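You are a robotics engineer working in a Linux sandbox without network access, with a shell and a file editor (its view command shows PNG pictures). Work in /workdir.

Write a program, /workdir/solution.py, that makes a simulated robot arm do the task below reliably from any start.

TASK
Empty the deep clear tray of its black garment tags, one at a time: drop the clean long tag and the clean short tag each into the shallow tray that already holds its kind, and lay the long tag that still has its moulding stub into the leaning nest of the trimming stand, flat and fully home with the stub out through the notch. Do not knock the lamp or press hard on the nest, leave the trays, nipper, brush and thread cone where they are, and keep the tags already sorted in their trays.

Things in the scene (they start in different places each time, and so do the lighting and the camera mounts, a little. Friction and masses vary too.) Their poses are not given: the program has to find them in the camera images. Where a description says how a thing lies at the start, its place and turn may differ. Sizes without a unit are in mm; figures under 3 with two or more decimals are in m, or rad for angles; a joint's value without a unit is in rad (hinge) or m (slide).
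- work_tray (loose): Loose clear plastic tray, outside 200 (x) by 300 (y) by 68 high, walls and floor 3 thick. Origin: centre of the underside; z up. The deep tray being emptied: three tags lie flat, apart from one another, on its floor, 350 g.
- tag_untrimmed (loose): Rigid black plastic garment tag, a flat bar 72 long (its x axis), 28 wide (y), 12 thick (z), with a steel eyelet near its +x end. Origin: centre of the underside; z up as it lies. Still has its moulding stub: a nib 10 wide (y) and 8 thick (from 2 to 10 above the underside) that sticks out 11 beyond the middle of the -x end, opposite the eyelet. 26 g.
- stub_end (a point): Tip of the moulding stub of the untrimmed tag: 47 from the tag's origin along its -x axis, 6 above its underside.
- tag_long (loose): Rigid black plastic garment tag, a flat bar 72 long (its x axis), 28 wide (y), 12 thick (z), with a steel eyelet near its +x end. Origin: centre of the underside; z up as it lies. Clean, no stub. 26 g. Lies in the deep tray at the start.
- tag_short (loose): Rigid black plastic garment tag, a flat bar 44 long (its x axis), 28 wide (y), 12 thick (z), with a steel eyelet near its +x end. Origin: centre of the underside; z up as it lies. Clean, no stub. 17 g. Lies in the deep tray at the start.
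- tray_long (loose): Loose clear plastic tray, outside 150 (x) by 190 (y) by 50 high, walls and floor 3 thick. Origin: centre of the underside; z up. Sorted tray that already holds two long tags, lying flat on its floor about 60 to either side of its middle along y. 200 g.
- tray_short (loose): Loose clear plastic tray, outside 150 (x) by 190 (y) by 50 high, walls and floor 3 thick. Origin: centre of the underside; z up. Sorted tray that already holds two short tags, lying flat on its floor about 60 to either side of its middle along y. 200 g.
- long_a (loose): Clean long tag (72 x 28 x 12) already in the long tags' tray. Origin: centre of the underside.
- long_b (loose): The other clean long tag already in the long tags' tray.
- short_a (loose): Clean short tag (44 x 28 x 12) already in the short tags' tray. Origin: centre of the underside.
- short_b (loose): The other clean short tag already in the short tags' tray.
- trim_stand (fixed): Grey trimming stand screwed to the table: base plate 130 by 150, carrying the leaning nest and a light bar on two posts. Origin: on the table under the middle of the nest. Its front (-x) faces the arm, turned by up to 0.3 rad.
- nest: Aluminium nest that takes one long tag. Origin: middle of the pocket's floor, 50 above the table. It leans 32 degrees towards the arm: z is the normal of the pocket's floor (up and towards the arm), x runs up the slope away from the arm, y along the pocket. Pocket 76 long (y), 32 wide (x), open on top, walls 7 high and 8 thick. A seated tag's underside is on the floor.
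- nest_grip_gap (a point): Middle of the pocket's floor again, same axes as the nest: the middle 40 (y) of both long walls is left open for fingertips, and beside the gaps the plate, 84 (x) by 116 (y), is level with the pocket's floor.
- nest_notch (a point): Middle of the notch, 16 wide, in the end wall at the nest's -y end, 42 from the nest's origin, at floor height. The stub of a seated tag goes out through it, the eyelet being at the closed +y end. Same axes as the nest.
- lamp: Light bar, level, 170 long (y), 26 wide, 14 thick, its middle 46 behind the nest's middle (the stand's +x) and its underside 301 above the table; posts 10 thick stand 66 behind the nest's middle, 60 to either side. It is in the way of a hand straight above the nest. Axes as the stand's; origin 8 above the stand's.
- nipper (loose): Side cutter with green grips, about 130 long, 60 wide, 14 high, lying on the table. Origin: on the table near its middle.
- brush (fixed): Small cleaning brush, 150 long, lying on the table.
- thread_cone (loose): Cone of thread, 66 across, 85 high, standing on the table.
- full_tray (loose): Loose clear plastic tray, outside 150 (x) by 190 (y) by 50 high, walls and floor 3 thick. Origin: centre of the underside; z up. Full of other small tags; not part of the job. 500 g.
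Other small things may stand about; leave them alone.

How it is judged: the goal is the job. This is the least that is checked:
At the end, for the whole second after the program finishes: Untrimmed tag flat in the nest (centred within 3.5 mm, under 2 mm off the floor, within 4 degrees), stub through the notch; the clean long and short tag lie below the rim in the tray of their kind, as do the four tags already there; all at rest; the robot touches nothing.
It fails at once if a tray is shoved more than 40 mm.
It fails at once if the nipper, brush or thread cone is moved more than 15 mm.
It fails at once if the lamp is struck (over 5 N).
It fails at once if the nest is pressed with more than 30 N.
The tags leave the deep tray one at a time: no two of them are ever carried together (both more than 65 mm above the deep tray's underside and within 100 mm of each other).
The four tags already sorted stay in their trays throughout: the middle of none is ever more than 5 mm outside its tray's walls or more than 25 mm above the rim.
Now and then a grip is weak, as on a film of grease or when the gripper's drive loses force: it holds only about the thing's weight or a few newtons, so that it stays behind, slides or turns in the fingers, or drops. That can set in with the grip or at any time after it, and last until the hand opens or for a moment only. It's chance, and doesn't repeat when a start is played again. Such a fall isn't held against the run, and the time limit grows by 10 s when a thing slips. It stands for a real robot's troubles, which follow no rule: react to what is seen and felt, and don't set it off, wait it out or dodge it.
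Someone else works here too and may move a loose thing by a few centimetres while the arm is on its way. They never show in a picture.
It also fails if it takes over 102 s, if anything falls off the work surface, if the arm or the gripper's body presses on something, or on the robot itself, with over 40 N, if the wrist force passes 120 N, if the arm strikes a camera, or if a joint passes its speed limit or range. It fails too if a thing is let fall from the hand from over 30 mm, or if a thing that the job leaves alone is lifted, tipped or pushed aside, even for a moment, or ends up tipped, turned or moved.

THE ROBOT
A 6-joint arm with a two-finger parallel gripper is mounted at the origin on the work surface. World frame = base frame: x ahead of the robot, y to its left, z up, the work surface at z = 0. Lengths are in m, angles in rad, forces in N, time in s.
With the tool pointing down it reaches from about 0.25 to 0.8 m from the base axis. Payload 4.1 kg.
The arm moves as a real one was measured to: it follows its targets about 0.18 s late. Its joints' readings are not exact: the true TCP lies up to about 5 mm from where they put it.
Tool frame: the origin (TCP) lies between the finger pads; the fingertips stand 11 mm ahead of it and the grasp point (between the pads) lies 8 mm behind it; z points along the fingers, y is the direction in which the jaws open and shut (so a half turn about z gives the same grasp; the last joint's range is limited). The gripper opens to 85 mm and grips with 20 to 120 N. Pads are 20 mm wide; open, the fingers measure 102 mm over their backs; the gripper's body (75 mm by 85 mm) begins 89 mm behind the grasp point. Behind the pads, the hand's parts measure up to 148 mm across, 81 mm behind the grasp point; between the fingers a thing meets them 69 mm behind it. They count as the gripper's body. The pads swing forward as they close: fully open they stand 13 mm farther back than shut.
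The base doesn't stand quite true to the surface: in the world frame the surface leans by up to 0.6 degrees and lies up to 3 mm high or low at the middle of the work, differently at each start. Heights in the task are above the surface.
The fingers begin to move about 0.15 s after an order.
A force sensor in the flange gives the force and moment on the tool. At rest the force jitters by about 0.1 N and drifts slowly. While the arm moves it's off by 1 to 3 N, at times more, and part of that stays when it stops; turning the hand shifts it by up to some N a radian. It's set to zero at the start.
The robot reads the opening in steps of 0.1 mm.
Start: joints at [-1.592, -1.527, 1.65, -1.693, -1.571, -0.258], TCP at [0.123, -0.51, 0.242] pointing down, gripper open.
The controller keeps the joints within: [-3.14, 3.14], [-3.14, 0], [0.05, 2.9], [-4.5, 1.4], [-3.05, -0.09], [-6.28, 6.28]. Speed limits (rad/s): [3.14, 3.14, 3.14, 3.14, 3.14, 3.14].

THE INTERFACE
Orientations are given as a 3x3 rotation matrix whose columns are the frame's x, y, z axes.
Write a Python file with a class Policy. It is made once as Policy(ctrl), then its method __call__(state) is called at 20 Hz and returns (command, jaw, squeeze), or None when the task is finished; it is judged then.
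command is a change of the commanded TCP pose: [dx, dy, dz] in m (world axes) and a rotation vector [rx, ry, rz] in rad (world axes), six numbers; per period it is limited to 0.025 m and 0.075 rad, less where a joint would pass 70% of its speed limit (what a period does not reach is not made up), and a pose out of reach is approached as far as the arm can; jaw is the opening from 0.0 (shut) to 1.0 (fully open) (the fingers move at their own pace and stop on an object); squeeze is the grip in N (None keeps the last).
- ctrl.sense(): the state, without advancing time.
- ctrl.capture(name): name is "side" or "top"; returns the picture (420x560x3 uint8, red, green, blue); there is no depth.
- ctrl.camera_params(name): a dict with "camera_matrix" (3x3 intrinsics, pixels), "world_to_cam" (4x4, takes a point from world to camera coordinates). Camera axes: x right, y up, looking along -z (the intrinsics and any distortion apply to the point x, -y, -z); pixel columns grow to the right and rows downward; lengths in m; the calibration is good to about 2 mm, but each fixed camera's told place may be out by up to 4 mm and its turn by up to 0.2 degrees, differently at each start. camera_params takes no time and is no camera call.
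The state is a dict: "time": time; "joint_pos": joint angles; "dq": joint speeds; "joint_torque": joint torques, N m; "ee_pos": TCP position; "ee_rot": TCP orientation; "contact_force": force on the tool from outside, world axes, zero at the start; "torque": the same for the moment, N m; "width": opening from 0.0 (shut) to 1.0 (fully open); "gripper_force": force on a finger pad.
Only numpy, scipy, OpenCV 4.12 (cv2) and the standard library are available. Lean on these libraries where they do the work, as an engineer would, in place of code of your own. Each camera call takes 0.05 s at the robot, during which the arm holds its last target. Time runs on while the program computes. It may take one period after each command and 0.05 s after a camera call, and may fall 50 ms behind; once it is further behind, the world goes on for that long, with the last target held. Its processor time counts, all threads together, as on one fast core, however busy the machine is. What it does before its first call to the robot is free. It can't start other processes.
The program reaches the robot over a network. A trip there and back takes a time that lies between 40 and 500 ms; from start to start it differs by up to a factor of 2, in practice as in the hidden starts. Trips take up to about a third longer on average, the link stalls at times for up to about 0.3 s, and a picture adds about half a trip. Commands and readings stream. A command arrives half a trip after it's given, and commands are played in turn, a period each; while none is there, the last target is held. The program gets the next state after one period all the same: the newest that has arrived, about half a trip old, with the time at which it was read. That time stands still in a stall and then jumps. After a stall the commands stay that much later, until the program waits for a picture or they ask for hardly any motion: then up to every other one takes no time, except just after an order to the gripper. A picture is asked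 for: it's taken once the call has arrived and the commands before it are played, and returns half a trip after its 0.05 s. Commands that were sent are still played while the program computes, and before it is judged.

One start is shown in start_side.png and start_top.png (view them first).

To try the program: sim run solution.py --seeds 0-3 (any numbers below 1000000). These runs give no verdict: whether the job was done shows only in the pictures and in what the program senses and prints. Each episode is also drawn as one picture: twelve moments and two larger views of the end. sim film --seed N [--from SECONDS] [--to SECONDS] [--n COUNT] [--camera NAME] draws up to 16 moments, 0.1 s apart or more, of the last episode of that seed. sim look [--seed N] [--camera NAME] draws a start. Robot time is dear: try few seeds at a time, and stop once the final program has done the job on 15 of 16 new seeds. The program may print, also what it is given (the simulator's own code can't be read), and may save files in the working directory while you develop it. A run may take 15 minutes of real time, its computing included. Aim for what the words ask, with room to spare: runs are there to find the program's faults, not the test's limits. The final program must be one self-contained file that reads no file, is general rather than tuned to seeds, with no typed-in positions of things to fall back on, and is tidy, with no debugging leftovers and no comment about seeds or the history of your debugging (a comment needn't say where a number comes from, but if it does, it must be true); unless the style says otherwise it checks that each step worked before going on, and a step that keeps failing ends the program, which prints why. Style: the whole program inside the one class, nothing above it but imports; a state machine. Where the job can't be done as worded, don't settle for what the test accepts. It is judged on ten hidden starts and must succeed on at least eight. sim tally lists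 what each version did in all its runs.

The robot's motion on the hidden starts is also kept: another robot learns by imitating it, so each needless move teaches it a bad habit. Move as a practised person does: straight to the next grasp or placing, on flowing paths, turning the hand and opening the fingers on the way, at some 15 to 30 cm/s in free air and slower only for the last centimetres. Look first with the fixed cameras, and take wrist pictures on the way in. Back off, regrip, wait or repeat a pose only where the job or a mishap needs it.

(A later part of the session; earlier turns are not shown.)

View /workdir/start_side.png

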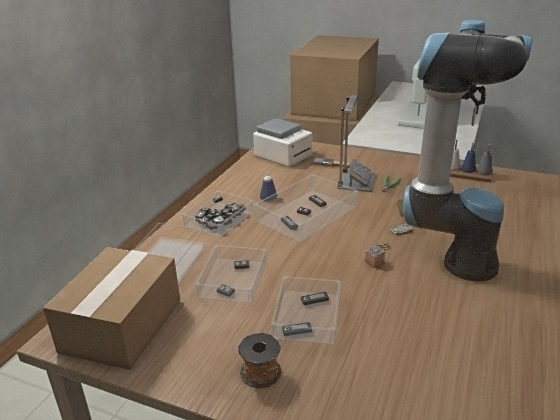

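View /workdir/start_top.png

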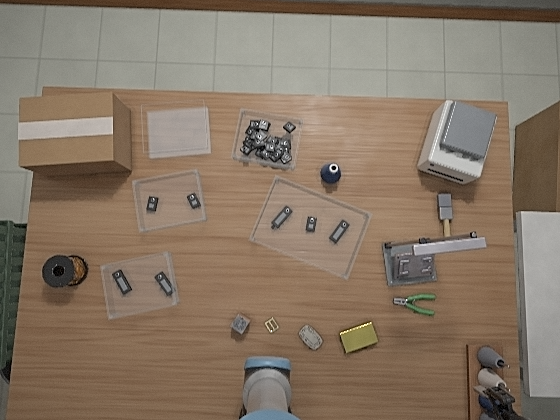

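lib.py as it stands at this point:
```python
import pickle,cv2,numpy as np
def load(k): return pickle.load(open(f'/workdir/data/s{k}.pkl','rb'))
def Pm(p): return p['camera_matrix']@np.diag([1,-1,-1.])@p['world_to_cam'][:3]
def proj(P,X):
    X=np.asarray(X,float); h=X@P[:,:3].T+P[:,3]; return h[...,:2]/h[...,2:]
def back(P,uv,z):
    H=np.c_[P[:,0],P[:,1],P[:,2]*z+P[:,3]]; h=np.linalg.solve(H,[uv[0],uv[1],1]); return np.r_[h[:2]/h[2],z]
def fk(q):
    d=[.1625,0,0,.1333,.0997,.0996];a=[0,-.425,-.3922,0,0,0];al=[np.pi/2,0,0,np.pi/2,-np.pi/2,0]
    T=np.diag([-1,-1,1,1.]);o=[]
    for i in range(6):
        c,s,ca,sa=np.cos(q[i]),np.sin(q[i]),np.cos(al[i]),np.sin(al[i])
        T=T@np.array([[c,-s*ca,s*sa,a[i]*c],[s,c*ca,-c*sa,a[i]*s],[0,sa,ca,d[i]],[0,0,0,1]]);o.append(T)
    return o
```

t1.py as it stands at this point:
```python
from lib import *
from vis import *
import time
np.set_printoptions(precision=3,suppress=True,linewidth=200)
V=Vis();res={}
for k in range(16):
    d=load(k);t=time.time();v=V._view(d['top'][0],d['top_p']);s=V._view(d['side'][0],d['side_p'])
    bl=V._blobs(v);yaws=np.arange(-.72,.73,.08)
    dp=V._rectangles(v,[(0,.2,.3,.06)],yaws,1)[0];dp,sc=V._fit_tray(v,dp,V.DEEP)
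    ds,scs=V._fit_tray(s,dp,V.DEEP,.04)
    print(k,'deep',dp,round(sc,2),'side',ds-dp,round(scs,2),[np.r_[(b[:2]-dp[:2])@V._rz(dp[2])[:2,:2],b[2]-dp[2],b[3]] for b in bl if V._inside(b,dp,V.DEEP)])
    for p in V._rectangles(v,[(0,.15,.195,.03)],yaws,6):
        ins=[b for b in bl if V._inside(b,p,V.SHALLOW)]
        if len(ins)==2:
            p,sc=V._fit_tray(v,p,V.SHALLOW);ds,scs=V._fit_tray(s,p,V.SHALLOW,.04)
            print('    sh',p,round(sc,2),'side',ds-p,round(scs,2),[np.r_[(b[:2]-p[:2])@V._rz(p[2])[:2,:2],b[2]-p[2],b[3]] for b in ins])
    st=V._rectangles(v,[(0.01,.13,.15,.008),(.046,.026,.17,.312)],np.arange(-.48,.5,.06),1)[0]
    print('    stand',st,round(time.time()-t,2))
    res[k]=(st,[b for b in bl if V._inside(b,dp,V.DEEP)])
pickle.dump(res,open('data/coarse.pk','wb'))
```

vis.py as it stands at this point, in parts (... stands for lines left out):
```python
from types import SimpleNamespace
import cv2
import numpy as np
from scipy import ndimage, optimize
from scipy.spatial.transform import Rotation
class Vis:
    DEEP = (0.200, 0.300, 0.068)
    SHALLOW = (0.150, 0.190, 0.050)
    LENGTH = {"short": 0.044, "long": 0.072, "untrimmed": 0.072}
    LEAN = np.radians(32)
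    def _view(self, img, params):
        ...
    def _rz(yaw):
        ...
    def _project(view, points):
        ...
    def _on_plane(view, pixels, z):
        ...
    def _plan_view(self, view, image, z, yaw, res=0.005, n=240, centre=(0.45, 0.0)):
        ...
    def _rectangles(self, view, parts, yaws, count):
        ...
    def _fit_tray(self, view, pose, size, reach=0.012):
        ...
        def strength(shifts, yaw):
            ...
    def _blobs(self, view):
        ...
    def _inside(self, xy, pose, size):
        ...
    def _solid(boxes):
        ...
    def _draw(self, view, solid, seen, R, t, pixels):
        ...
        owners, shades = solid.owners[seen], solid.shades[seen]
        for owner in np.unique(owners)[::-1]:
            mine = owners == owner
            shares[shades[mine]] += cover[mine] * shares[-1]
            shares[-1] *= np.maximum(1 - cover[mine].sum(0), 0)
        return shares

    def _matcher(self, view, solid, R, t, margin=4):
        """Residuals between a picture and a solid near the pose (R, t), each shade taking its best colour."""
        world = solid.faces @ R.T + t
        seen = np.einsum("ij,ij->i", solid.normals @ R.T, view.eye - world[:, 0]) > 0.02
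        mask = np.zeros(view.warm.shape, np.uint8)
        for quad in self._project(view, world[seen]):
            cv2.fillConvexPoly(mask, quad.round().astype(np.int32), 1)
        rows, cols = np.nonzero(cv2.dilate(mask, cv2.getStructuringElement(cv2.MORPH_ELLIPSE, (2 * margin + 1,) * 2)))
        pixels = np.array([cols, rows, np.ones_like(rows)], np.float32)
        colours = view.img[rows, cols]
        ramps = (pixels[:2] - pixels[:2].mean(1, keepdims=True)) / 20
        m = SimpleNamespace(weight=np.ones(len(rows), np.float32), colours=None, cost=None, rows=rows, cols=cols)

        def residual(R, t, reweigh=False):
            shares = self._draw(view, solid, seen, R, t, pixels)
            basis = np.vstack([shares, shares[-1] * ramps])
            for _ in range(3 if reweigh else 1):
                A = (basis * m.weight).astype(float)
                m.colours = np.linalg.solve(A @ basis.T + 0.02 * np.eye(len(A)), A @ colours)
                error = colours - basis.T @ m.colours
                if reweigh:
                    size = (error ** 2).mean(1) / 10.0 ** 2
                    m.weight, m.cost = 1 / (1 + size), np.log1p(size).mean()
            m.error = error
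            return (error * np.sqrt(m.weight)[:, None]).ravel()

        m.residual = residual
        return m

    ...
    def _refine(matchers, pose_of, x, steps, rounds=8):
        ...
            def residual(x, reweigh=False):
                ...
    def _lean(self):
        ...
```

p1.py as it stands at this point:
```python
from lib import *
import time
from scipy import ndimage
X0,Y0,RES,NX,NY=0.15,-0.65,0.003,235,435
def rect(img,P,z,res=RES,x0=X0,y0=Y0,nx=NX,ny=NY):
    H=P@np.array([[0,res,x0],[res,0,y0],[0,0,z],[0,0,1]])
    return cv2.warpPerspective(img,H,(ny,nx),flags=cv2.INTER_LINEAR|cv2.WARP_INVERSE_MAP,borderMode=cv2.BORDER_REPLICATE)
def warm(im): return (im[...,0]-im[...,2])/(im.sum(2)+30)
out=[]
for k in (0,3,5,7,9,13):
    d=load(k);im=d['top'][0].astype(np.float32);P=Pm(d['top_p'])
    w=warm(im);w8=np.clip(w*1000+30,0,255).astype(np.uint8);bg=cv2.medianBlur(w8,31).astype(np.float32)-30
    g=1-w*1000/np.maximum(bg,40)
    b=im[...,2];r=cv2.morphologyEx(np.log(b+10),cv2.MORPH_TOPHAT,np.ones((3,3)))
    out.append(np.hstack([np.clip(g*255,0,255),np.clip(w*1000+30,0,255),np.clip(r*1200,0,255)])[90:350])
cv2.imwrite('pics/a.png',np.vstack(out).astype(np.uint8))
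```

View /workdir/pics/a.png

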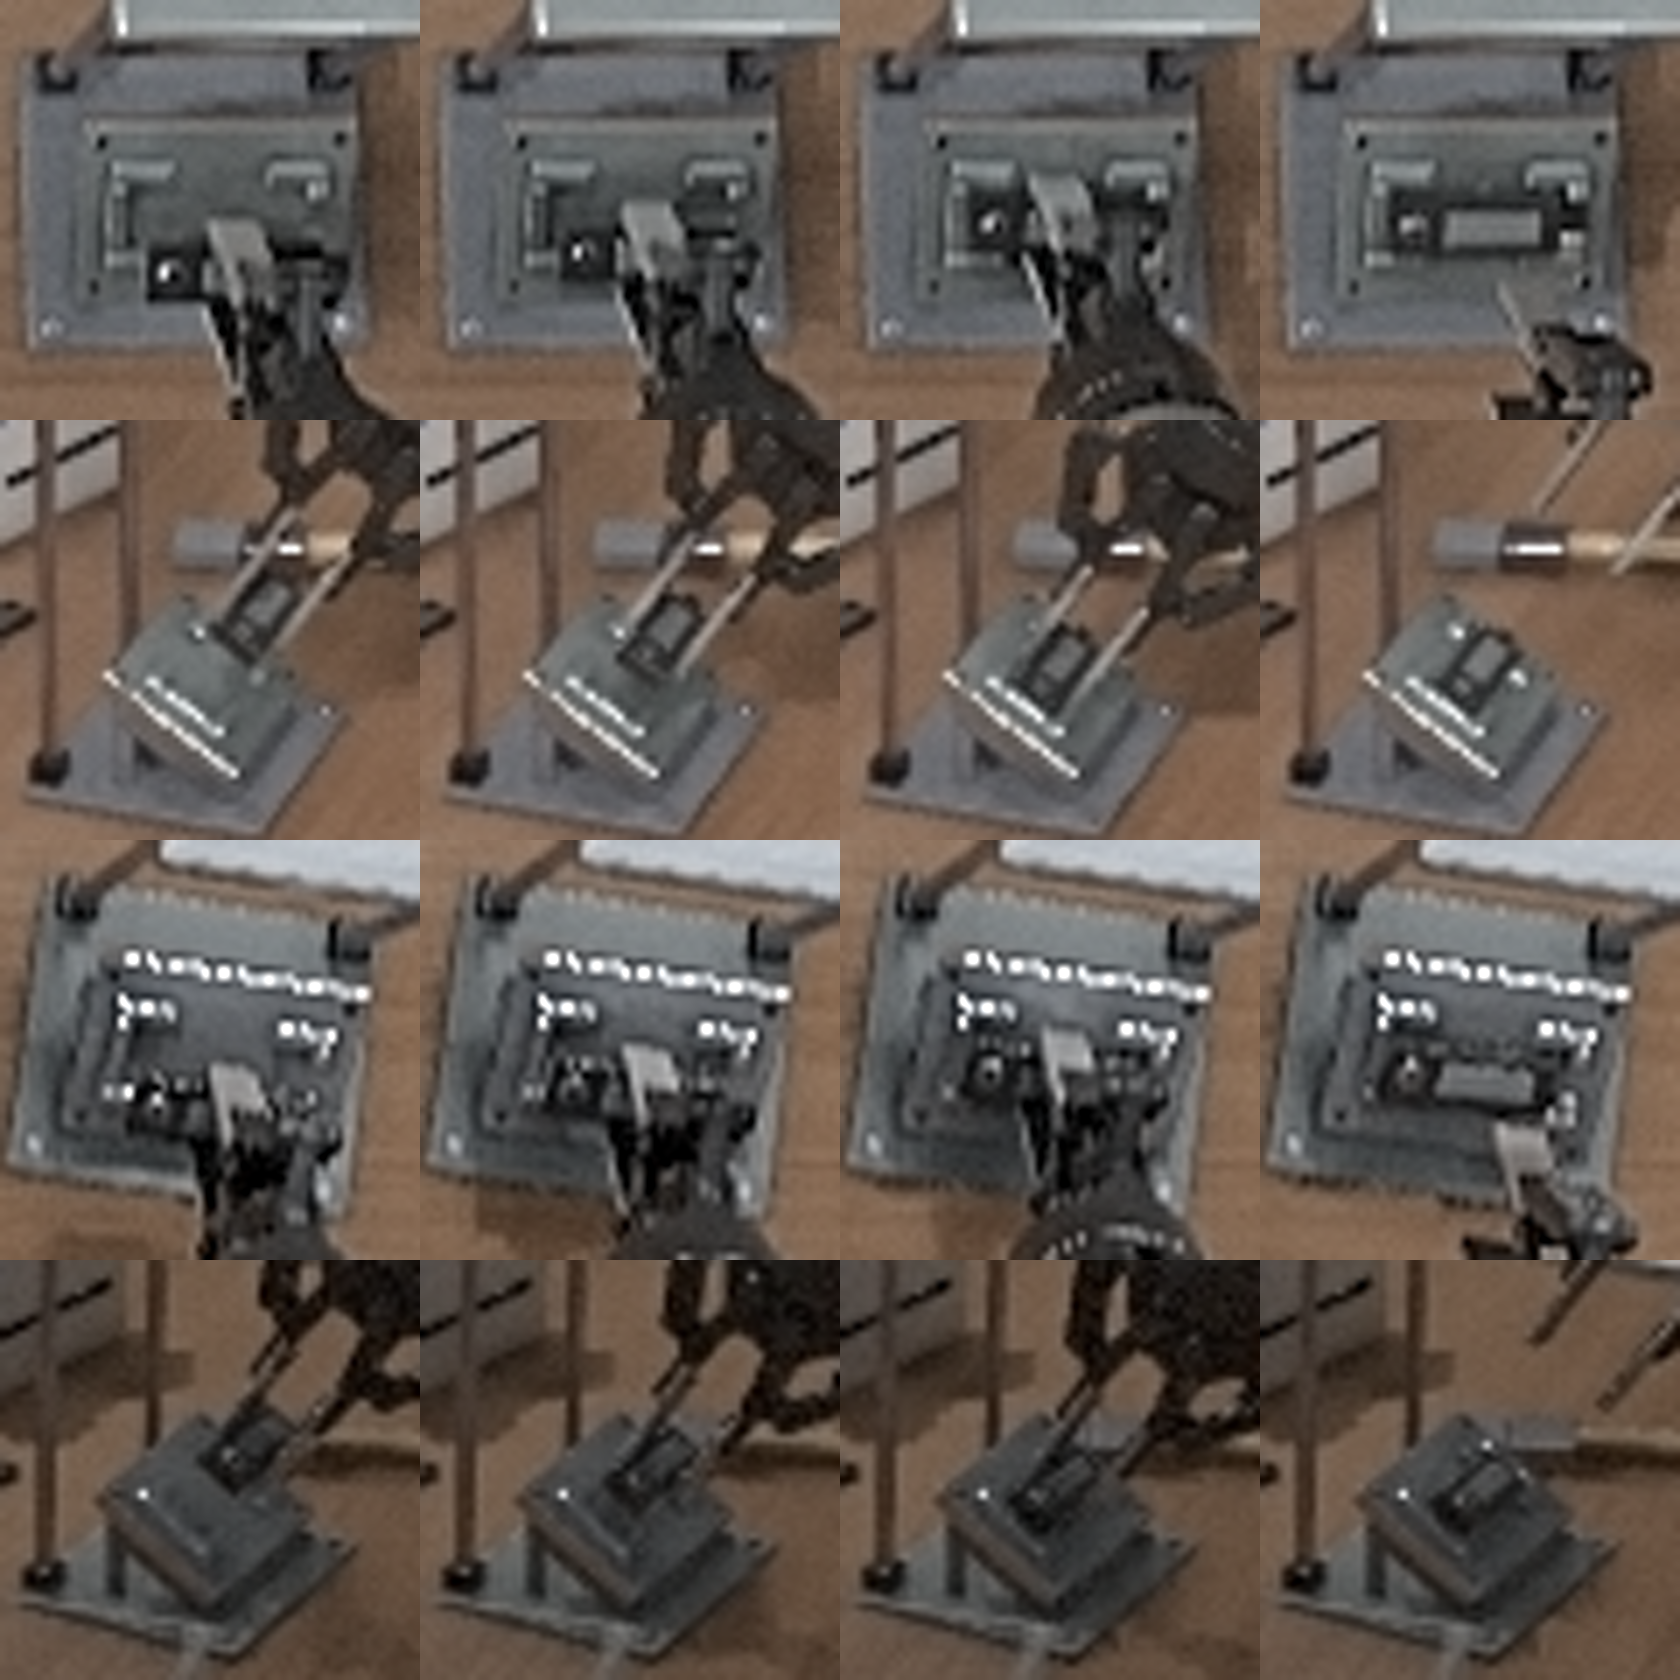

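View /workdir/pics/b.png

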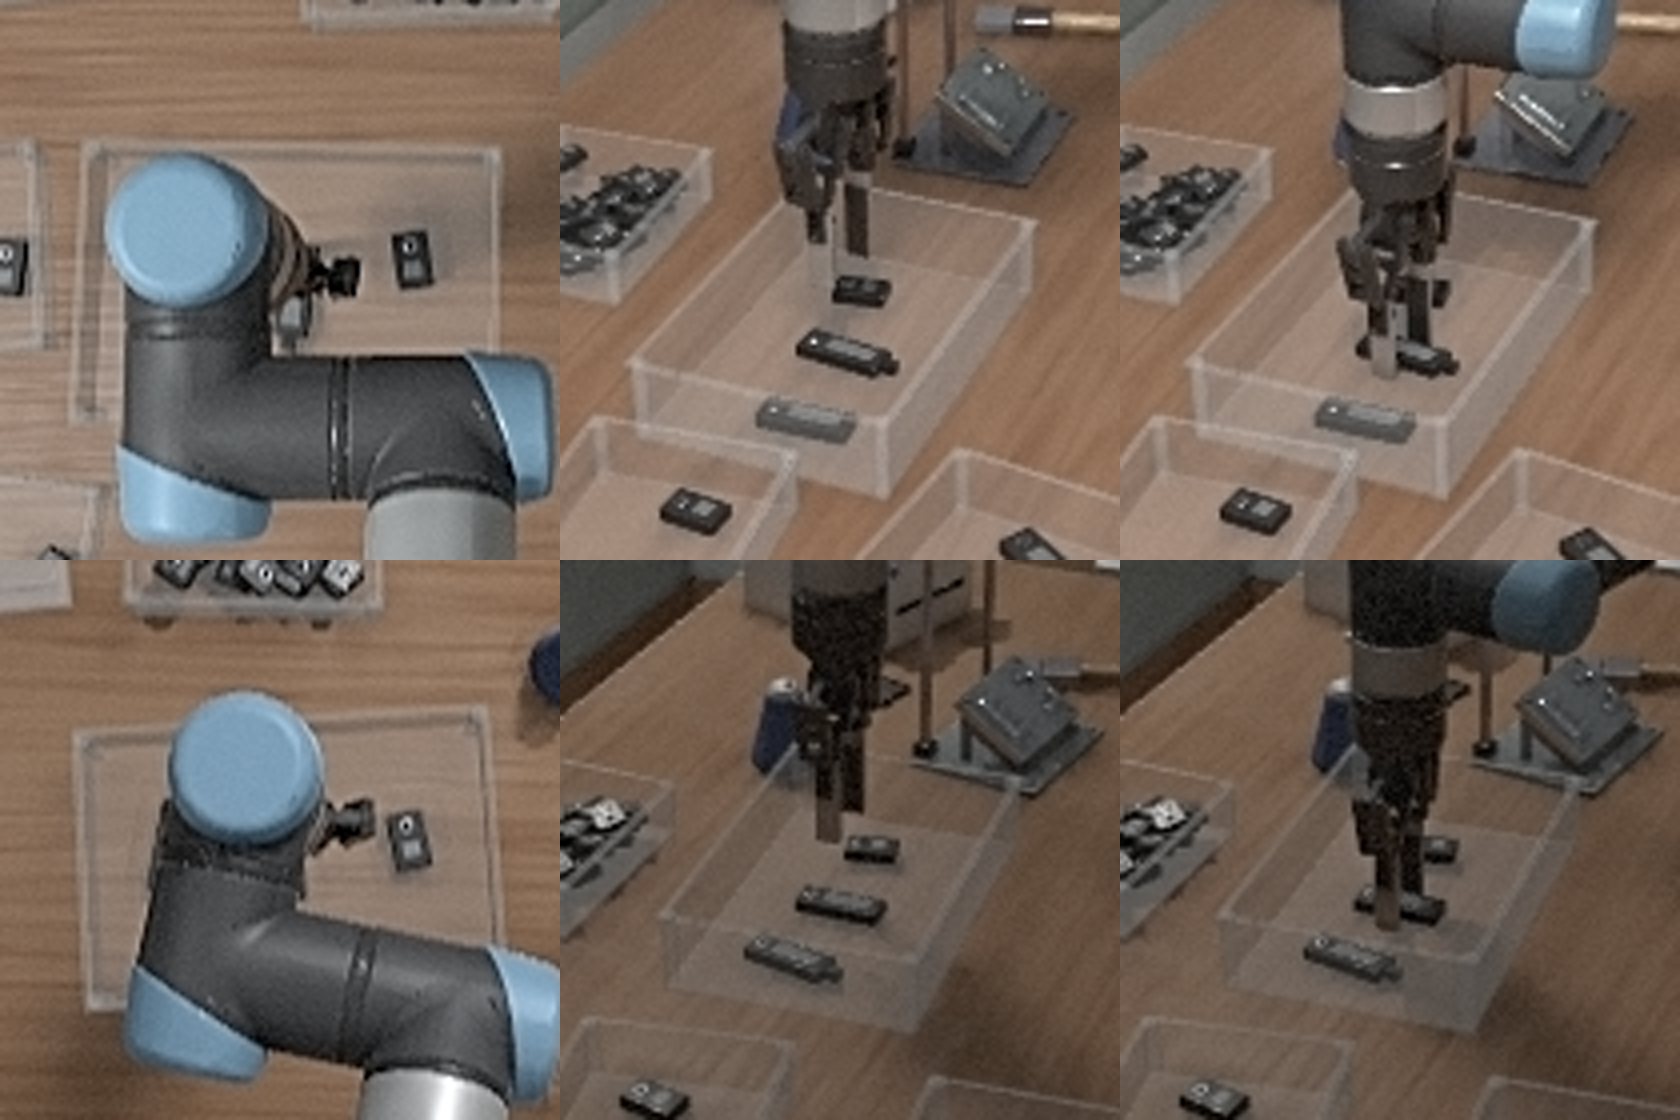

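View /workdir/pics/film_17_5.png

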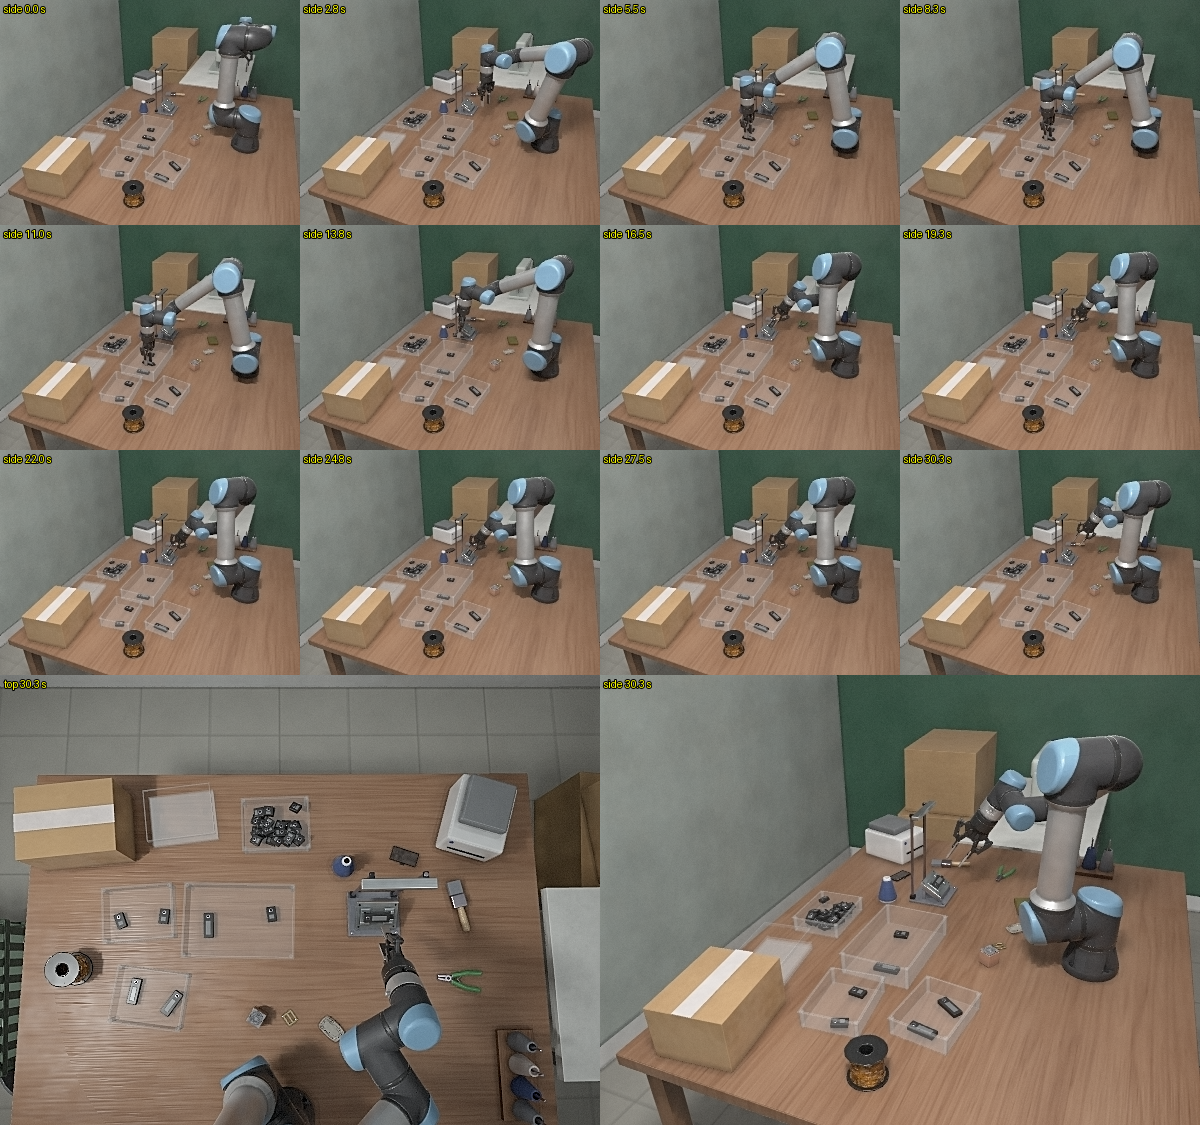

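```bash
cd /workdir; python3 - <<'E'
s=open('vis.py').read()
s=s.replace('''    def _matcher(self, view, solid, R, t, margin=4):''','''    def _matcher(self, view, solid, R, t, margin=4, hidden=(), empty=None):''')
s=s.replace('''        mask = np.zeros(view.warm.shape, np.uint8)
        for quad in self._project(view, world[seen]):
            cv2.fillConvexPoly(mask, quad.round().astype(np.int32), 1)
        rows, cols = np.nonzero(cv2.dilate(mask, cv2.getStructuringElement(cv2.MORPH_ELLIPSE, (2 * margin + 1,) * 2)))
''','''        mask = np.zeros(view.warm.shape, np.uint8)
        for faces, value, width in ((world[seen], 1, 2 * margin), (hidden, 0, 3)):
            for face in faces:
                quad = self._project(view, face).round().astype(np.int32)
                cv2.fillConvexPoly(mask, quad, value)
                cv2.polylines(mask, [quad], True, value, width)
        rows, cols = np.nonzero(mask)
''')
s=s.replace('''        ramps = (pixels[:2] - pixels[:2].mean(1, keepdims=True)) / 20
''','''        ramps = pixels[:2] if empty is None else np.vstack([pixels[:2], empty.img[rows, cols].T])
        ramps = (ramps - ramps.mean(1, keepdims=True)) / 20
''')
s+='''
    def _tag_boxes(self, kind):
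        length = self.LENGTH[kind] * 1000
        eyelet = length / 2 - 11
        stub = [("body", (-41.5, 0, 6), (11, 10, 8))] if kind == "untrimmed" else []
        ring = [(("ring", i), (4.2, 0, 12.5), (4.4, 5, 0), self._rz(i * np.pi / 3)) for i in range(6)]
        ring = [(name, R.T @ [eyelet, 0, 0] + centre, size, R) for name, centre, size, R in ring]
        return stub + [("body", (0, 0, 6), (length, 28, 12)), ("label", (-7.5, 0, 12), (length - 31, 15, 0))] + ring

    def _stand_boxes(self):
        lean = self._lean()
        middle = lean.T @ [0, 0, 50]
        nest = [("plate", (0, 0, -4), (84, 116, 8))]
        nest += [("screw", (x, y, 0), (5, 5, 0)) for x in (-34, 34) for y in (-50, 50)]
        nest += [("wall", (x, -42, 3.5), (8, 8, 7)) for x in (12, -12)]
        nest += [("wall", (x, y, 3.5), (8, 26, 7)) for y in (-33, 33) for x in (20, -20)]
        nest += [("wall", (0, 42, 3.5), (32, 8, 7))]
        boxes = [("base", (10, 0, 4), (130, 150, 8))]
        for y in (-1, 1):
            boxes += [(("bolt", y), (-44, 64 * y, 9), (7, 7, 0)), ("foot", (66, 60 * y, 14), (15, 15, 12))]
        return boxes + [(name, middle + centre, size, lean) for name, centre, size in nest]

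    def _fit_tag(self, view, kind, pose, R=np.eye(3), t=(0, 0, 0.003), rounds=8):
        """Refine the (x, y, yaw) of a tag lying on the plane (R, t)."""
        def place(x):
            return R @ self._rz(x[2]), R @ np.r_[x[:2], 0] + t
        solid = self.solids[kind]
        match = self._matcher(view, solid, *place(pose))
        pose = self._refine([match], place, pose[:3], [0.001, 0.001, 0.03], rounds)
        body, label = (match.colours[solid.names[name, 2, 1]] for name in ("body", "label"))
        return SimpleNamespace(kind=kind, pose=pose, cost=match.cost, label=(label - body).mean(),
                               contrast=np.linalg.norm(match.colours[len(solid.names)] - body))

    def _identify(self, view, blob):
        kind = "long" if blob[3] > 0.052 else "short"
        tag = min((self._fit_tag(view, kind, blob[:3] + [0, 0, turn]) for turn in (0, np.pi)), key=lambda t: t.cost)
        spots = np.array([(-0.042, 0, 0.013), (-0.031, 0, 0.015), (-0.044, 0.014, 0.003), (-0.044, -0.014, 0.003)])
        uv = self._project(view, spots @ self._rz(tag.pose[2]).T + np.r_[tag.pose[:2], 0])
        stub, body, *beside = cv2.remap(view.img, uv[None].astype(np.float32), None, cv2.INTER_LINEAR)[0]
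        span = body - np.mean(beside, 0)
        tag.stub = (stub - body) @ span / (span @ span + 1) + 1
        return tag
'''
open('vis.py','w').write(s)
E
cat > t1.py <<'E'
from lib import *
from vis import *
import time
np.set_printoptions(precision=3,suppress=True,linewidth=200)
V=Vis();V.solids={k:V._solid(V._tag_boxes(k)) for k in V.LENGTH};ims=[]
for k in range(16):
    d=load(k);t=time.time();v=V._view(d['top'][0],d['top_p']);s=V._view(d['side'][0],d['side_p'])
    bl=V._blobs(v);im=cv2.resize(d['top'][0],None,fx=1.5,fy=1.5)
    print(k,len(bl));good=[];bad=[]
    for b in bl:
        g=V._identify(v,b)
        ok=g.label>12 and g.cost<.75
        (good if ok else bad).append('%s c%.2f l%.0f k%.0f s%.1f'%(g.kind[0],g.cost,g.label,g.contrast,g.stub))
        if ok:
            f=V._fit_tag(s,g.kind,g.pose,rounds=12);good[-1]+=' [%.2f %.0f %s]'%(f.cost,f.label,np.round((f.pose-g.pose)*[1000,1000,57]).astype(int))
        cv2.circle(im,tuple((V._project(v,np.r_[b[:2],.01])*1.5).astype(int)),16,(0,255,0) if ok else (255,0,0))
    print('  G',' | '.join(good));print('  B',' | '.join(bad),round(time.time()-t,2))
    if k in(5,8,9,11): ims.append(im)
cv2.imwrite('pics/a.png',np.vstack([np.hstack(ims[:2]),np.hstack(ims[2:])])[...,::-1])
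E
OMP_NUM_THREADS=1 python3 t1.py
```

View /workdir/pics/a.png

```text
0 16
  G l c0.48 l84 k141 s0.0 [0.59 31 [-3  0  0]] | l c0.45 l72 k128 s0.0 [0.35 38 [-7 -3  2]] | s c0.41 l81 k142 s0.2 [0.52 -34 [-2  3 -1]] | l c0.34 l85 k140 s0.1 [0.27 36 [-8  2  0]] | l c0.48 l75 k123 s1.0 [0.37 27 [-8  4  3]] | s c0.59 l44 k73 s-0.1 [0.31 49 [-6 -5  0]] | l c0.71 l18 k50 s-0.1 [0.58 19 [-2 15  4]]
  B s c0.67 l-1 k54 s0.8 | s c0.63 l-2 k50 s-0.2 | s c0.85 l19 k28 s-0.7 | l c0.75 l-0 k24 s0.5 | s c1.16 l-1 k69 s0.5 | s c1.01 l-7 k66 s-0.1 | l c0.58 l-4 k15 s0.3 | l c1.16 l-5 k72 s-0.3 | s c0.07 l-2 k17 s1.0 0.87
1 21
  G s c0.70 l15 k38 s0.8 [0.30 -1 [ 1 -9 12]] | l c0.34 l89 k154 s0.0 [0.24 38 [ 0 -3  0]] | l c0.59 l85 k146 s-0.2 [0.25 45 [ 0 -3  1]] | l c0.30 l80 k126 s-0.0 [0.18 32 [ 0 -7  1]] | l c0.36 l80 k135 s1.2 [0.27 35 [-1 -6  0]] | s c0.37 l79 k132 s0.5 [0.15 30 [ 1 -4  3]] | s c0.45 l74 k125 s-0.2 [0.21 48 [ 1 -6  2]] | s c0.38 l75 k123 s-0.0 [0.29 38 [ 3 -6  0]]
  B s c0.60 l-3 k46 s0.4 | l c1.07 l16 k29 s-0.1 | s c0.68 l-0 k58 s1.0 | s c0.22 l-3 k3 s-0.3 | s c0.67 l-1 k55 s0.1 | s c0.67 l2 k53 s0.7 | s c0.92 l13 k44 s-0.3 | l c0.99 l0 k47 s0.1 | l c0.71 l-10 k64 s-0.3 | s c1.10 l-2 k36 s-3.3 | l c0.66 l6 k58 s-0.1 | l c0.80 l-4 k44 s0.3 | l c1.47 l14 k143 s-0.2 1.04
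2 16
  G l c0.42 l67 k114 s0.0 [0.38 60 [ 3  4 -1]] | l c0.55 l55 k83 s0.2 [0.40 35 [2 1 0]] | l c0.42 l73 k118 s-0.0 [0.31 41 [1 7 0]] | l c0.45 l67 k110 s1.3 [0.34 39 [2 4 0]] | s c0.42 l67 k117 s0.0 [0.30 49 [2 6 2]] | s c0.54 l55 k81 s0.1 [0.45 40 [ 1  1 -1]]
  B s c0.57 l2 k36 s3.4 | s c0.58 l2 k49 s-0.7 | s c0.83 l15 k18 s-0.2 | l c0.81 l4 k43 s0.2 | l c0.72 l-4 k52 s0.0 | s c0.95 l-33 k42 s1.0 | s c0.79 l-5 k41 s0.2 | l c0.75 l10 k66 s-0.4 | l c0.49 l0 k34 s0.1 | l c1.13 l3 k114 s-0.3 0.74
3 15
  G l c0.50 l71 k110 s0.7 [0.44 69 [-1  0  1]] | l c0.48 l77 k127 s0.6 [0.45 58 [-2  1 -2]] | l c0.51 l78 k108 s1.1 [0.33 42 [-1  0 -1]] | l c0.42 l73 k103 s0.0 [0.28 66 [-2  2 -1]] | s c0.43 l79 k113 s0.0 [0.26 52 [-2  1  2]] | s c0.43 l86 k120 s-0.2 [0.40 50 [-2  3  0]] | s c0.51 l87 k132 s0.4 [0.45 66 [-3  3  2]]
  B s c0.54 l1 k44 s0.6 | s c0.03 l-5 k5 s0.9 | s c0.61 l-3 k36 s-0.6 | s c0.28 l-4 k11 s1.1 | l c0.95 l-17 k85 s-0.1 | l c0.69 l12 k68 s-0.0 | l c0.81 l0 k72 s-0.3 | l c1.42 l0 k176 s-0.2 0.73
4 16
  G l c0.33 l70 k144 s0.0 [0.50 43 [0 5 1]] | l c0.32 l68 k139 s0.1 [0.32 45 [0 4 1]] | l c0.26 l53 k139 s1.1 [0.39 23 [3 3 2]] | l c0.18 l63 k143 s0.1 [0.32 24 [3 3 1]] | s c0.17 l57 k140 s0.3 [0.19 26 [2 4 3]] | s c0.30 l70 k139 s0.2 [0.38 48 [1 2 0]] | s c0.35 l77 k144 s0.2 [0.41 42 [2 1 2]] | l c0.71 l38 k21 s0.0 [0.38 -1 [16 11  9]] | s c0.68 l18 k12 s-0.1 [0.63 -3 [13 -9 39]]
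  B s c0.36 l-2 k38 s0.7 | s c0.78 l7 k35 s0.9 | s c0.75 l1 k62 s1.0 | l c0.68 l-9 k64 s-0.1 | l c1.01 l20 k88 s-0.2 | l c1.14 l-14 k42 s1.8 | l c1.42 l39 k53 s-0.1 0.7
5 15
  G s c0.35 l73 k127 s0.2 [0.30 54 [0 3 1]] | l c0.46 l66 k111 s1.2 [0.43 51 [0 1 0]] | s c0.56 l48 k99 s1.3 [0.42 53 [ 1 -4  2]] | l c0.41 l68 k110 s-0.1 [0.38 30 [1 0 1]] | l c0.68 l46 k13 s0.1 [0.53 57 [ 0 -3  0]] | l c0.48 l41 k40 s0.2 [0.45 65 [ 2 -4  0]] | l c0.69 l17 k64 s-0.1 [0.56 26 [ 2 12 10]]
  B s c0.62 l3 k40 s7.6 | s c0.57 l-1 k43 s2.8 | s c0.76 l15 k20 s1.2 | l c0.79 l4 k53 s0.2 | l c0.86 l-6 k72 s-0.1 | s c0.98 l55 k91 s-0.2 | s c0.89 l-9 k58 s0.5 | l c0.43 l1 k27 s0.3 0.67
6 19
  G l c0.14 l57 k111 s0.0 [0.28 39 [ 4 -7  2]] | s c0.29 l77 k127 s0.5 [0.44 70 [ 6 -4  2]] | l c0.28 l72 k118 s1.2 [0.44 44 [ 3 -5  0]] | s c0.15 l62 k108 s1.4 [0.31 56 [ 4 -3  2]] | s c0.26 l83 k129 s0.4 [0.45 49 [ 7 -3  0]] | l c0.30 l71 k129 s0.0 [0.42 64 [ 5 -6  1]] | l c0.30 l82 k135 s0.0 [0.50 64 [ 6 -4  1]]
  B s c0.46 l-3 k45 s-1.7 | s c0.53 l2 k37 s1.1 | s c0.74 l-11 k44 s0.5 | l c0.22 l-3 k13 s1.1 | l c0.37 l0 k41 s-0.1 | l c0.72 l5 k42 s0.2 | s c0.78 l-7 k60 s0.5 | l c0.92 l12 k100 s-0.0 | l c0.94 l-12 k31 s0.5 | l c1.26 l1 k97 s0.8 | l c0.82 l12 k13 s1.0 | s c1.00 l7 k7 s-0.1 0.87
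7 19
  G l c0.37 l66 k122 s0.5 [0.56 51 [ 7 -3  0]] | l c0.39 l68 k128 s0.3 [0.45 37 [ 7 -4  0]] | s c0.41 l62 k125 s0.1 [0.38 26 [ 6  1 -4]] | l c0.35 l69 k134 s0.2 [0.36 26 [ 4  1 -1]] | l c0.40 l68 k133 s1.0 [0.47 36 [6 0 1]] | s c0.40 l68 k128 s0.2 [0.47 42 [ 6 -2 -1]] | s c0.44 l67 k116 s0.0 [0.48 37 [ 6  0 -2]] | l c0.71 l13 k52 s0.1 [0.77 5 [4 6 0]]
  B s c0.47 l3 k33 s1.3 | s c0.32 l1 k35 s1.2 | s c0.56 l0 k36 s0.1 | s c0.38 l-0 k37 s0.7 | l c1.11 l-1 k60 s0.4 | s c0.83 l-7 k47 s0.6 | l c0.76 l-1 k59 s-0.5 | l c1.24 l7 k135 s0.9 | l c0.93 l18 k16 s0.3 | l c0.84 l-14 k21 s-0.1 | s c0.04 l2 k0 s0.9 0.9
8 53
  G l c0.24 l85 k128 s0.0 [0.38 54 [-1 -4  1]] | l c0.45 l88 k126 s1.1 [0.51 55 [-3 -5  1]] | s c0.27 l78 k115 s0.2 [0.41 49 [-5 -3 -1]] | s c0.26 l86 k126 s0.6 [0.44 53 [-3 -3  2]] | s c0.39 l80 k127 s1.1 [0.63 63 [-4 -2  6]] | l c0.19 l62 k108 s0.0 [0.35 49 [-5 -4  2]] | l c0.40 l75 k128 s-0.0 [0.46 49 [-4 -5  2]] | s c0.60 l41 k27 s-0.2 [0.67 19 [ 5  7 15]]
  B s c0.37 l-6 k6 s-0.3 | l c0.05 l-1 k2 s0.4 | s c0.25 l0 k7 s1.0 | s c0.01 l-0 k3 s1.7 | s c0.36 l-2 k10 s0.9 | s c0.14 l-2 k5 s-0.9 | s c0.04 l-0 k2 s0.9 | s c0.04 l-3 k1 s-1.9 | s c0.11 l-2 k7 s0.1 | l c0.07 l-0 k6 s1.5 | l c0.06 l-0 k1 s1.0 | l c0.03 l-1 k1 s-2.0 | s c0.04 l1 k1 s0.3 | s c0.08 l0 k3 s-0.3 | s c0.05 l-5 k2 s1.1 | s c0.09 l1 k5 s1.1 | s c0.11 l1 k10 s-1.0 | s c0.02 l0 k2 s-0.1 | s c0.06 l1 k2 s0.8 | s c0.09 l0 k2 s1.7 | s c0.04 l0 k1 s1.2 | s c0.08 l-1 k3 s-1.0 | s c0.05 l-7 k2 s0.5 | s c0.07 l1 k0 s1.4 | s c0.01 l1 k2 s1.4 | l c0.04 l-0 k2 s3.4 | s c0.05 l-6 k1 s1.2 | s c0.05 l-1 k0 s-0.1 | s c0.53 l-1 k44 s0.1 | s c0.67 l2 k44 s1.7 | l c0.70 l10 k33 s0.2 | l c0.02 l-2 k1 s1.2 | s c0.59 l0 k51 s0.0 | s c0.64 l2 k49 s-0.3 | s c0.74 l10 k45 s-3.8 | s c0.06 l1 k5 s1.0 | l c1.24 l-27 k131 s-0.1 | s c0.62 l-3 k49 s1.6 | s c0.39 l1 k22 s1.5 | s c0.47 l1 k26 s0.3 | s c0.74 l9 k52 s0.3 | l c0.82 l12 k92 s-0.0 | l c1.14 l-3 k56 s1.1 | l c1.11 l3 k11 s-1.0 | s c1.35 l-41 k21 s-0.8 2.29
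9 17
  G s c0.49 l63 k110 s-0.5 [0.73 -55 [-2 10 -2]] | l c0.38 l82 k134 s0.0 [0.34 33 [-6 16 -2]] | l c0.40 l81 k133 s1.2 [0.43 26 [-4 16  0]] | s c0.39 l85 k142 s0.3 [0.63 -9 [-5 14  5]] | l c0.53 l62 k95 s0.0 [0.45 58 [-5 12  0]] | l c0.71 l41 k47 s-0.3 [0.35 46 [-6 12  1]]
  B s c0.53 l-0 k39 s1.3 | s c0.59 l-2 k47 s-1.2 | l c0.92 l5 k48 s0.1 | s c0.75 l17 k17 s1.8 | s c1.13 l-7 k113 s0.0 | s c0.89 l-9 k51 s0.7 | l c0.79 l22 k53 s-0.2 | l c0.46 l-0 k16 s1.0 | s c0.89 l2 k27 s1.1 | s c0.80 l5 k11 s0.0 | l c0.73 l-0 k20 s1.4 0.97
10 19
  G s c0.50 l23 k14 s1.0 [0.33 -0 [ 1 -4 12]] | l c0.28 l69 k113 s0.1 [0.17 37 [-4  5  1]] | l c0.32 l68 k115 s0.1 [0.23 36 [-4  6  1]] | l c0.29 l67 k106 s1.2 [0.21 25 [-3  8  0]] | l c0.22 l68 k107 s0.1 [0.18 30 [-2  8  1]] | s c0.25 l66 k101 s0.5 [0.16 38 [-3 11  1]] | s c0.45 l61 k87 s-0.2 [0.22 42 [-3  3  1]] | s c0.30 l61 k94 s0.8 [0.16 34 [-2  1  2]]
  B l c0.37 l-3 k45 s-0.0 | l c0.85 l12 k27 s0.0 | s c0.54 l0 k55 s-1.0 | l c0.38 l0 k42 s0.2 | s c0.75 l6 k46 s0.4 | l c0.76 l-0 k29 s1.1 | l c0.88 l-19 k77 s0.2 | s c0.85 l-9 k34 s0.1 | l c0.47 l7 k44 s-0.2 | l c0.47 l0 k19 s1.0 | l c0.99 l8 k73 s-0.3 0.93
11 26
  G s c0.36 l76 k154 s0.6 [0.41 29 [ 6  6 -2]] | l c0.40 l78 k153 s1.2 [0.59 23 [5 4 1]] | s c0.35 l70 k151 s0.3 [0.40 41 [6 5 3]] | s c0.26 l52 k150 s0.8 [0.30 18 [8 5 0]] | l c0.31 l69 k146 s-0.0 [0.61 10 [6 4 2]] | s c0.72 l21 k43 s4.4 [0.43 2 [ -8  -6 -24]] | l c0.37 l70 k152 s-0.0 [0.52 36 [ 5  6 -2]] | l c0.28 l69 k146 s-0.0 [0.37 42 [ 7  8 -2]]
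  B l c0.40 l-0 k2 s0.9 | l c0.07 l1 k4 s0.3 | l c0.13 l-1 k17 s0.7 | l c0.33 l-3 k9 s0.6 | s c0.08 l3 k5 s0.8 | s c0.69 l1 k44 s1.0 | s c0.69 l-0 k48 s-0.7 | s c0.58 l0 k50 s-2.2 | s c0.76 l1 k59 s0.1 | l c0.96 l-0 k41 s-0.0 | l c0.96 l-18 k89 s-0.3 | s c0.76 l2 k32 s0.3 | s c0.62 l-13 k37 s0.3 | l c0.66 l8 k60 s-0.4 | l c1.27 l-5 k74 s1.0 | l c1.47 l-17 k80 s0.8 | s c0.56 l4 k10 s0.2 | s c0.75 l-3 k58 s1.0 1.28
12 18
  G s c0.64 l16 k18 s0.4 [0.38 3 [14  2 37]] | l c0.32 l48 k97 s0.3 [0.42 25 [2 2 1]] | l c0.57 l46 k101 s0.2 [0.63 17 [2 0 0]] | l c0.42 l59 k129 s-0.0 [0.49 3 [ 5 -2 -1]] | s c0.36 l67 k133 s0.1 [0.35 2 [ 4 -1 -1]] | l c0.48 l56 k122 s1.1 [0.63 5 [ 4 -3 -2]] | s c0.22 l60 k122 s0.2 [0.43 17 [0 3 1]]
  B s c0.37 l1 k31 s-0.2 | s c0.43 l4 k30 s-0.2 | s c0.43 l0 k40 s0.6 | s c0.42 l0 k39 s0.9 | s c0.68 l3 k19 s0.6 | l c1.09 l5 k53 s0.0 | s c0.95 l58 k121 s-0.3 | s c0.69 l3 k40 s0.5 | l c0.76 l14 k41 s-0.1 | l c0.87 l-0 k56 s0.2 | l c1.42 l36 k28 s0.1 0.93
13 35
  G l c0.50 l45 k21 s-0.1 [0.35 55 [-6 -1 -1]] | l c0.47 l45 k60 s0.0 [0.45 52 [-7  0 -2]] | s c0.32 l52 k95 s0.1 [0.28 18 [-5  1  2]] | l c0.42 l56 k100 s1.2 [0.39 31 [-5  1  0]] | l c0.27 l60 k101 s-0.0 [0.42 39 [-2 -1  0]] | l c0.45 l13 k40 s-0.1 [0.06 -73 [  8   0 -20]] | s c0.49 l15 k30 s0.0 [0.42 56 [-3 -5  5]] | s c0.54 l20 k15 s1.1 [0.37 45 [-3 -6  3]] | l c0.55 l14 k48 s0.1 [0.55 11 [-5  3  4]]
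  B s c0.01 l0 k2 s1.0 | s c0.01 l1 k1 s1.7 | s c0.06 l-0 k2 s-0.2 | s c0.09 l0 k1 s1.2 | s c0.04 l-2 k2 s0.7 | l c0.07 l-6 k1 s0.9 | s c0.10 l4 k1 s0.9 | s c0.05 l2 k4 s-1.0 | l c0.06 l1 k3 s0.7 | s c0.01 l-1 k1 s1.2 | s c0.04 l0 k4 s-0.0 | s c0.43 l-1 k41 s0.6 | s c0.05 l-2 k2 s1.0 | l c0.02 l-3 k1 s1.9 | s c0.54 l-2 k45 s-2.2 | l c1.06 l-29 k107 s0.1 | l c0.55 l-3 k70 s0.4 | s c1.26 l16 k13 s-0.3 | l c0.44 l9 k52 s-0.2 | s c1.28 l13 k12 s-0.0 | l c0.46 l7 k56 s-0.1 | s c0.76 l-3 k49 s-0.8 | l c0.53 l2 k43 s-0.0 | l c1.09 l-2 k115 s0.6 | l c1.06 l15 k37 s1.2 | s c0.56 l6 k30 s0.7 1.72
14 17
  G s c0.40 l47 k78 s-0.0 [0.37 28 [ 4 -2 -3]] | l c0.36 l73 k115 s1.0 [0.32 23 [ 3 -3 -2]] | l c0.31 l72 k114 s0.3 [0.27 25 [ 5 -4 -1]] | s c0.32 l66 k102 s0.1 [0.23 38 [ 5 -4  4]] | s c0.36 l53 k81 s-0.1 [0.29 14 [ 5 -1  0]] | l c0.29 l68 k109 s0.1 [0.26 25 [4 0 0]] | l c0.32 l70 k123 s0.2 [0.30 30 [ 4  0 -1]]
  B s c0.44 l-0 k41 s2.7 | s c0.56 l1 k36 s-3.2 | s c0.55 l-6 k50 s-1.5 | s c0.54 l-0 k47 s1.1 | s c0.83 l-13 k21 s1.0 | l c0.78 l-6 k22 s0.2 | s c0.87 l-8 k49 s0.8 | l c0.76 l10 k62 s-0.0 | l c0.74 l5 k33 s0.2 | l c1.21 l33 k60 s0.7 0.84
15 53
  G s c0.32 l50 k103 s-0.2 [0.58 2 [-5  1 -1]] | l c0.26 l55 k103 s0.1 [0.45 3 [-6  5 -1]] | s c0.26 l57 k109 s0.5 [0.37 20 [-3  0  1]] | l c0.34 l48 k89 s0.9 [0.81 2 [-6  7 -1]] | s c0.28 l45 k89 s0.2 [0.53 -17 [-4  7  0]] | l c0.34 l56 k108 s0.2 [0.50 16 [-2  3  1]] | l c0.17 l59 k111 s0.1 [0.42 3 [-2  1  1]] | l c0.68 l14 k50 s-0.1 [1.10 -9 [  0   4 -12]] | s c0.65 l23 k41 s-0.5 [0.73 8 [  8  21 -30]]
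  B l c0.19 l0 k15 s-1.0 | l c0.05 l-1 k4 s-1.3 | s c0.39 l0 k8 s-0.6 | s c0.52 l0 k9 s1.3 | l c0.09 l-2 k6 s0.4 | s c0.55 l-1 k20 s0.4 | l c0.04 l-1 k2 s0.3 | l c0.13 l4 k4 s2.7 | s c0.03 l-1 k2 s-0.8 | l c0.04 l-4 k1 s0.7 | s c0.05 l2 k2 s0.7 | s c0.09 l-0 k8 s-0.3 | l c0.01 l-0 k0 s0.1 | l c0.01 l-1 k0 s-0.5 | s c0.09 l1 k2 s0.7 | l c0.04 l-1 k0 s0.7 | l c0.01 l-0 k0 s0.6 | l c0.01 l0 k2 s0.7 | s c0.09 l2 k0 s1.1 | l c0.03 l1 k1 s-0.3 | l c0.01 l-1 k2 s0.9 | l c0.03 l1 k0 s0.9 | s c0.07 l-1 k4 s0.1 | l c0.03 l0 k1 s0.2 | s c0.11 l0 k5 s0.6 | s c0.10 l-0 k8 s0.1 | s c0.06 l1 k5 s0.2 | l c0.04 l2 k1 s2.0 | s c0.11 l-1 k5 s0.0 | s c0.09 l2 k1 s1.1 | s c0.39 l-2 k33 s-0.7 | s c1.26 l22 k58 s0.7 | l c1.32 l18 k51 s0.5 | s c1.13 l37 k23 s2.1 | s c0.48 l3 k43 s-2.3 | s c0.38 l-4 k40 s0.3 | l c1.46 l-8 k73 s0.3 | l c0.79 l1 k81 s0.0 | l c1.18 l-7 k32 s1.0 | s c0.72 l-9 k45 s0.6 | l c0.84 l5 k17 s-0.0 | l c1.19 l44 k33 s1.8 | s c0.73 l-1 k23 s3.7 | s c0.80 l5 k16 s0.0 2.38
```

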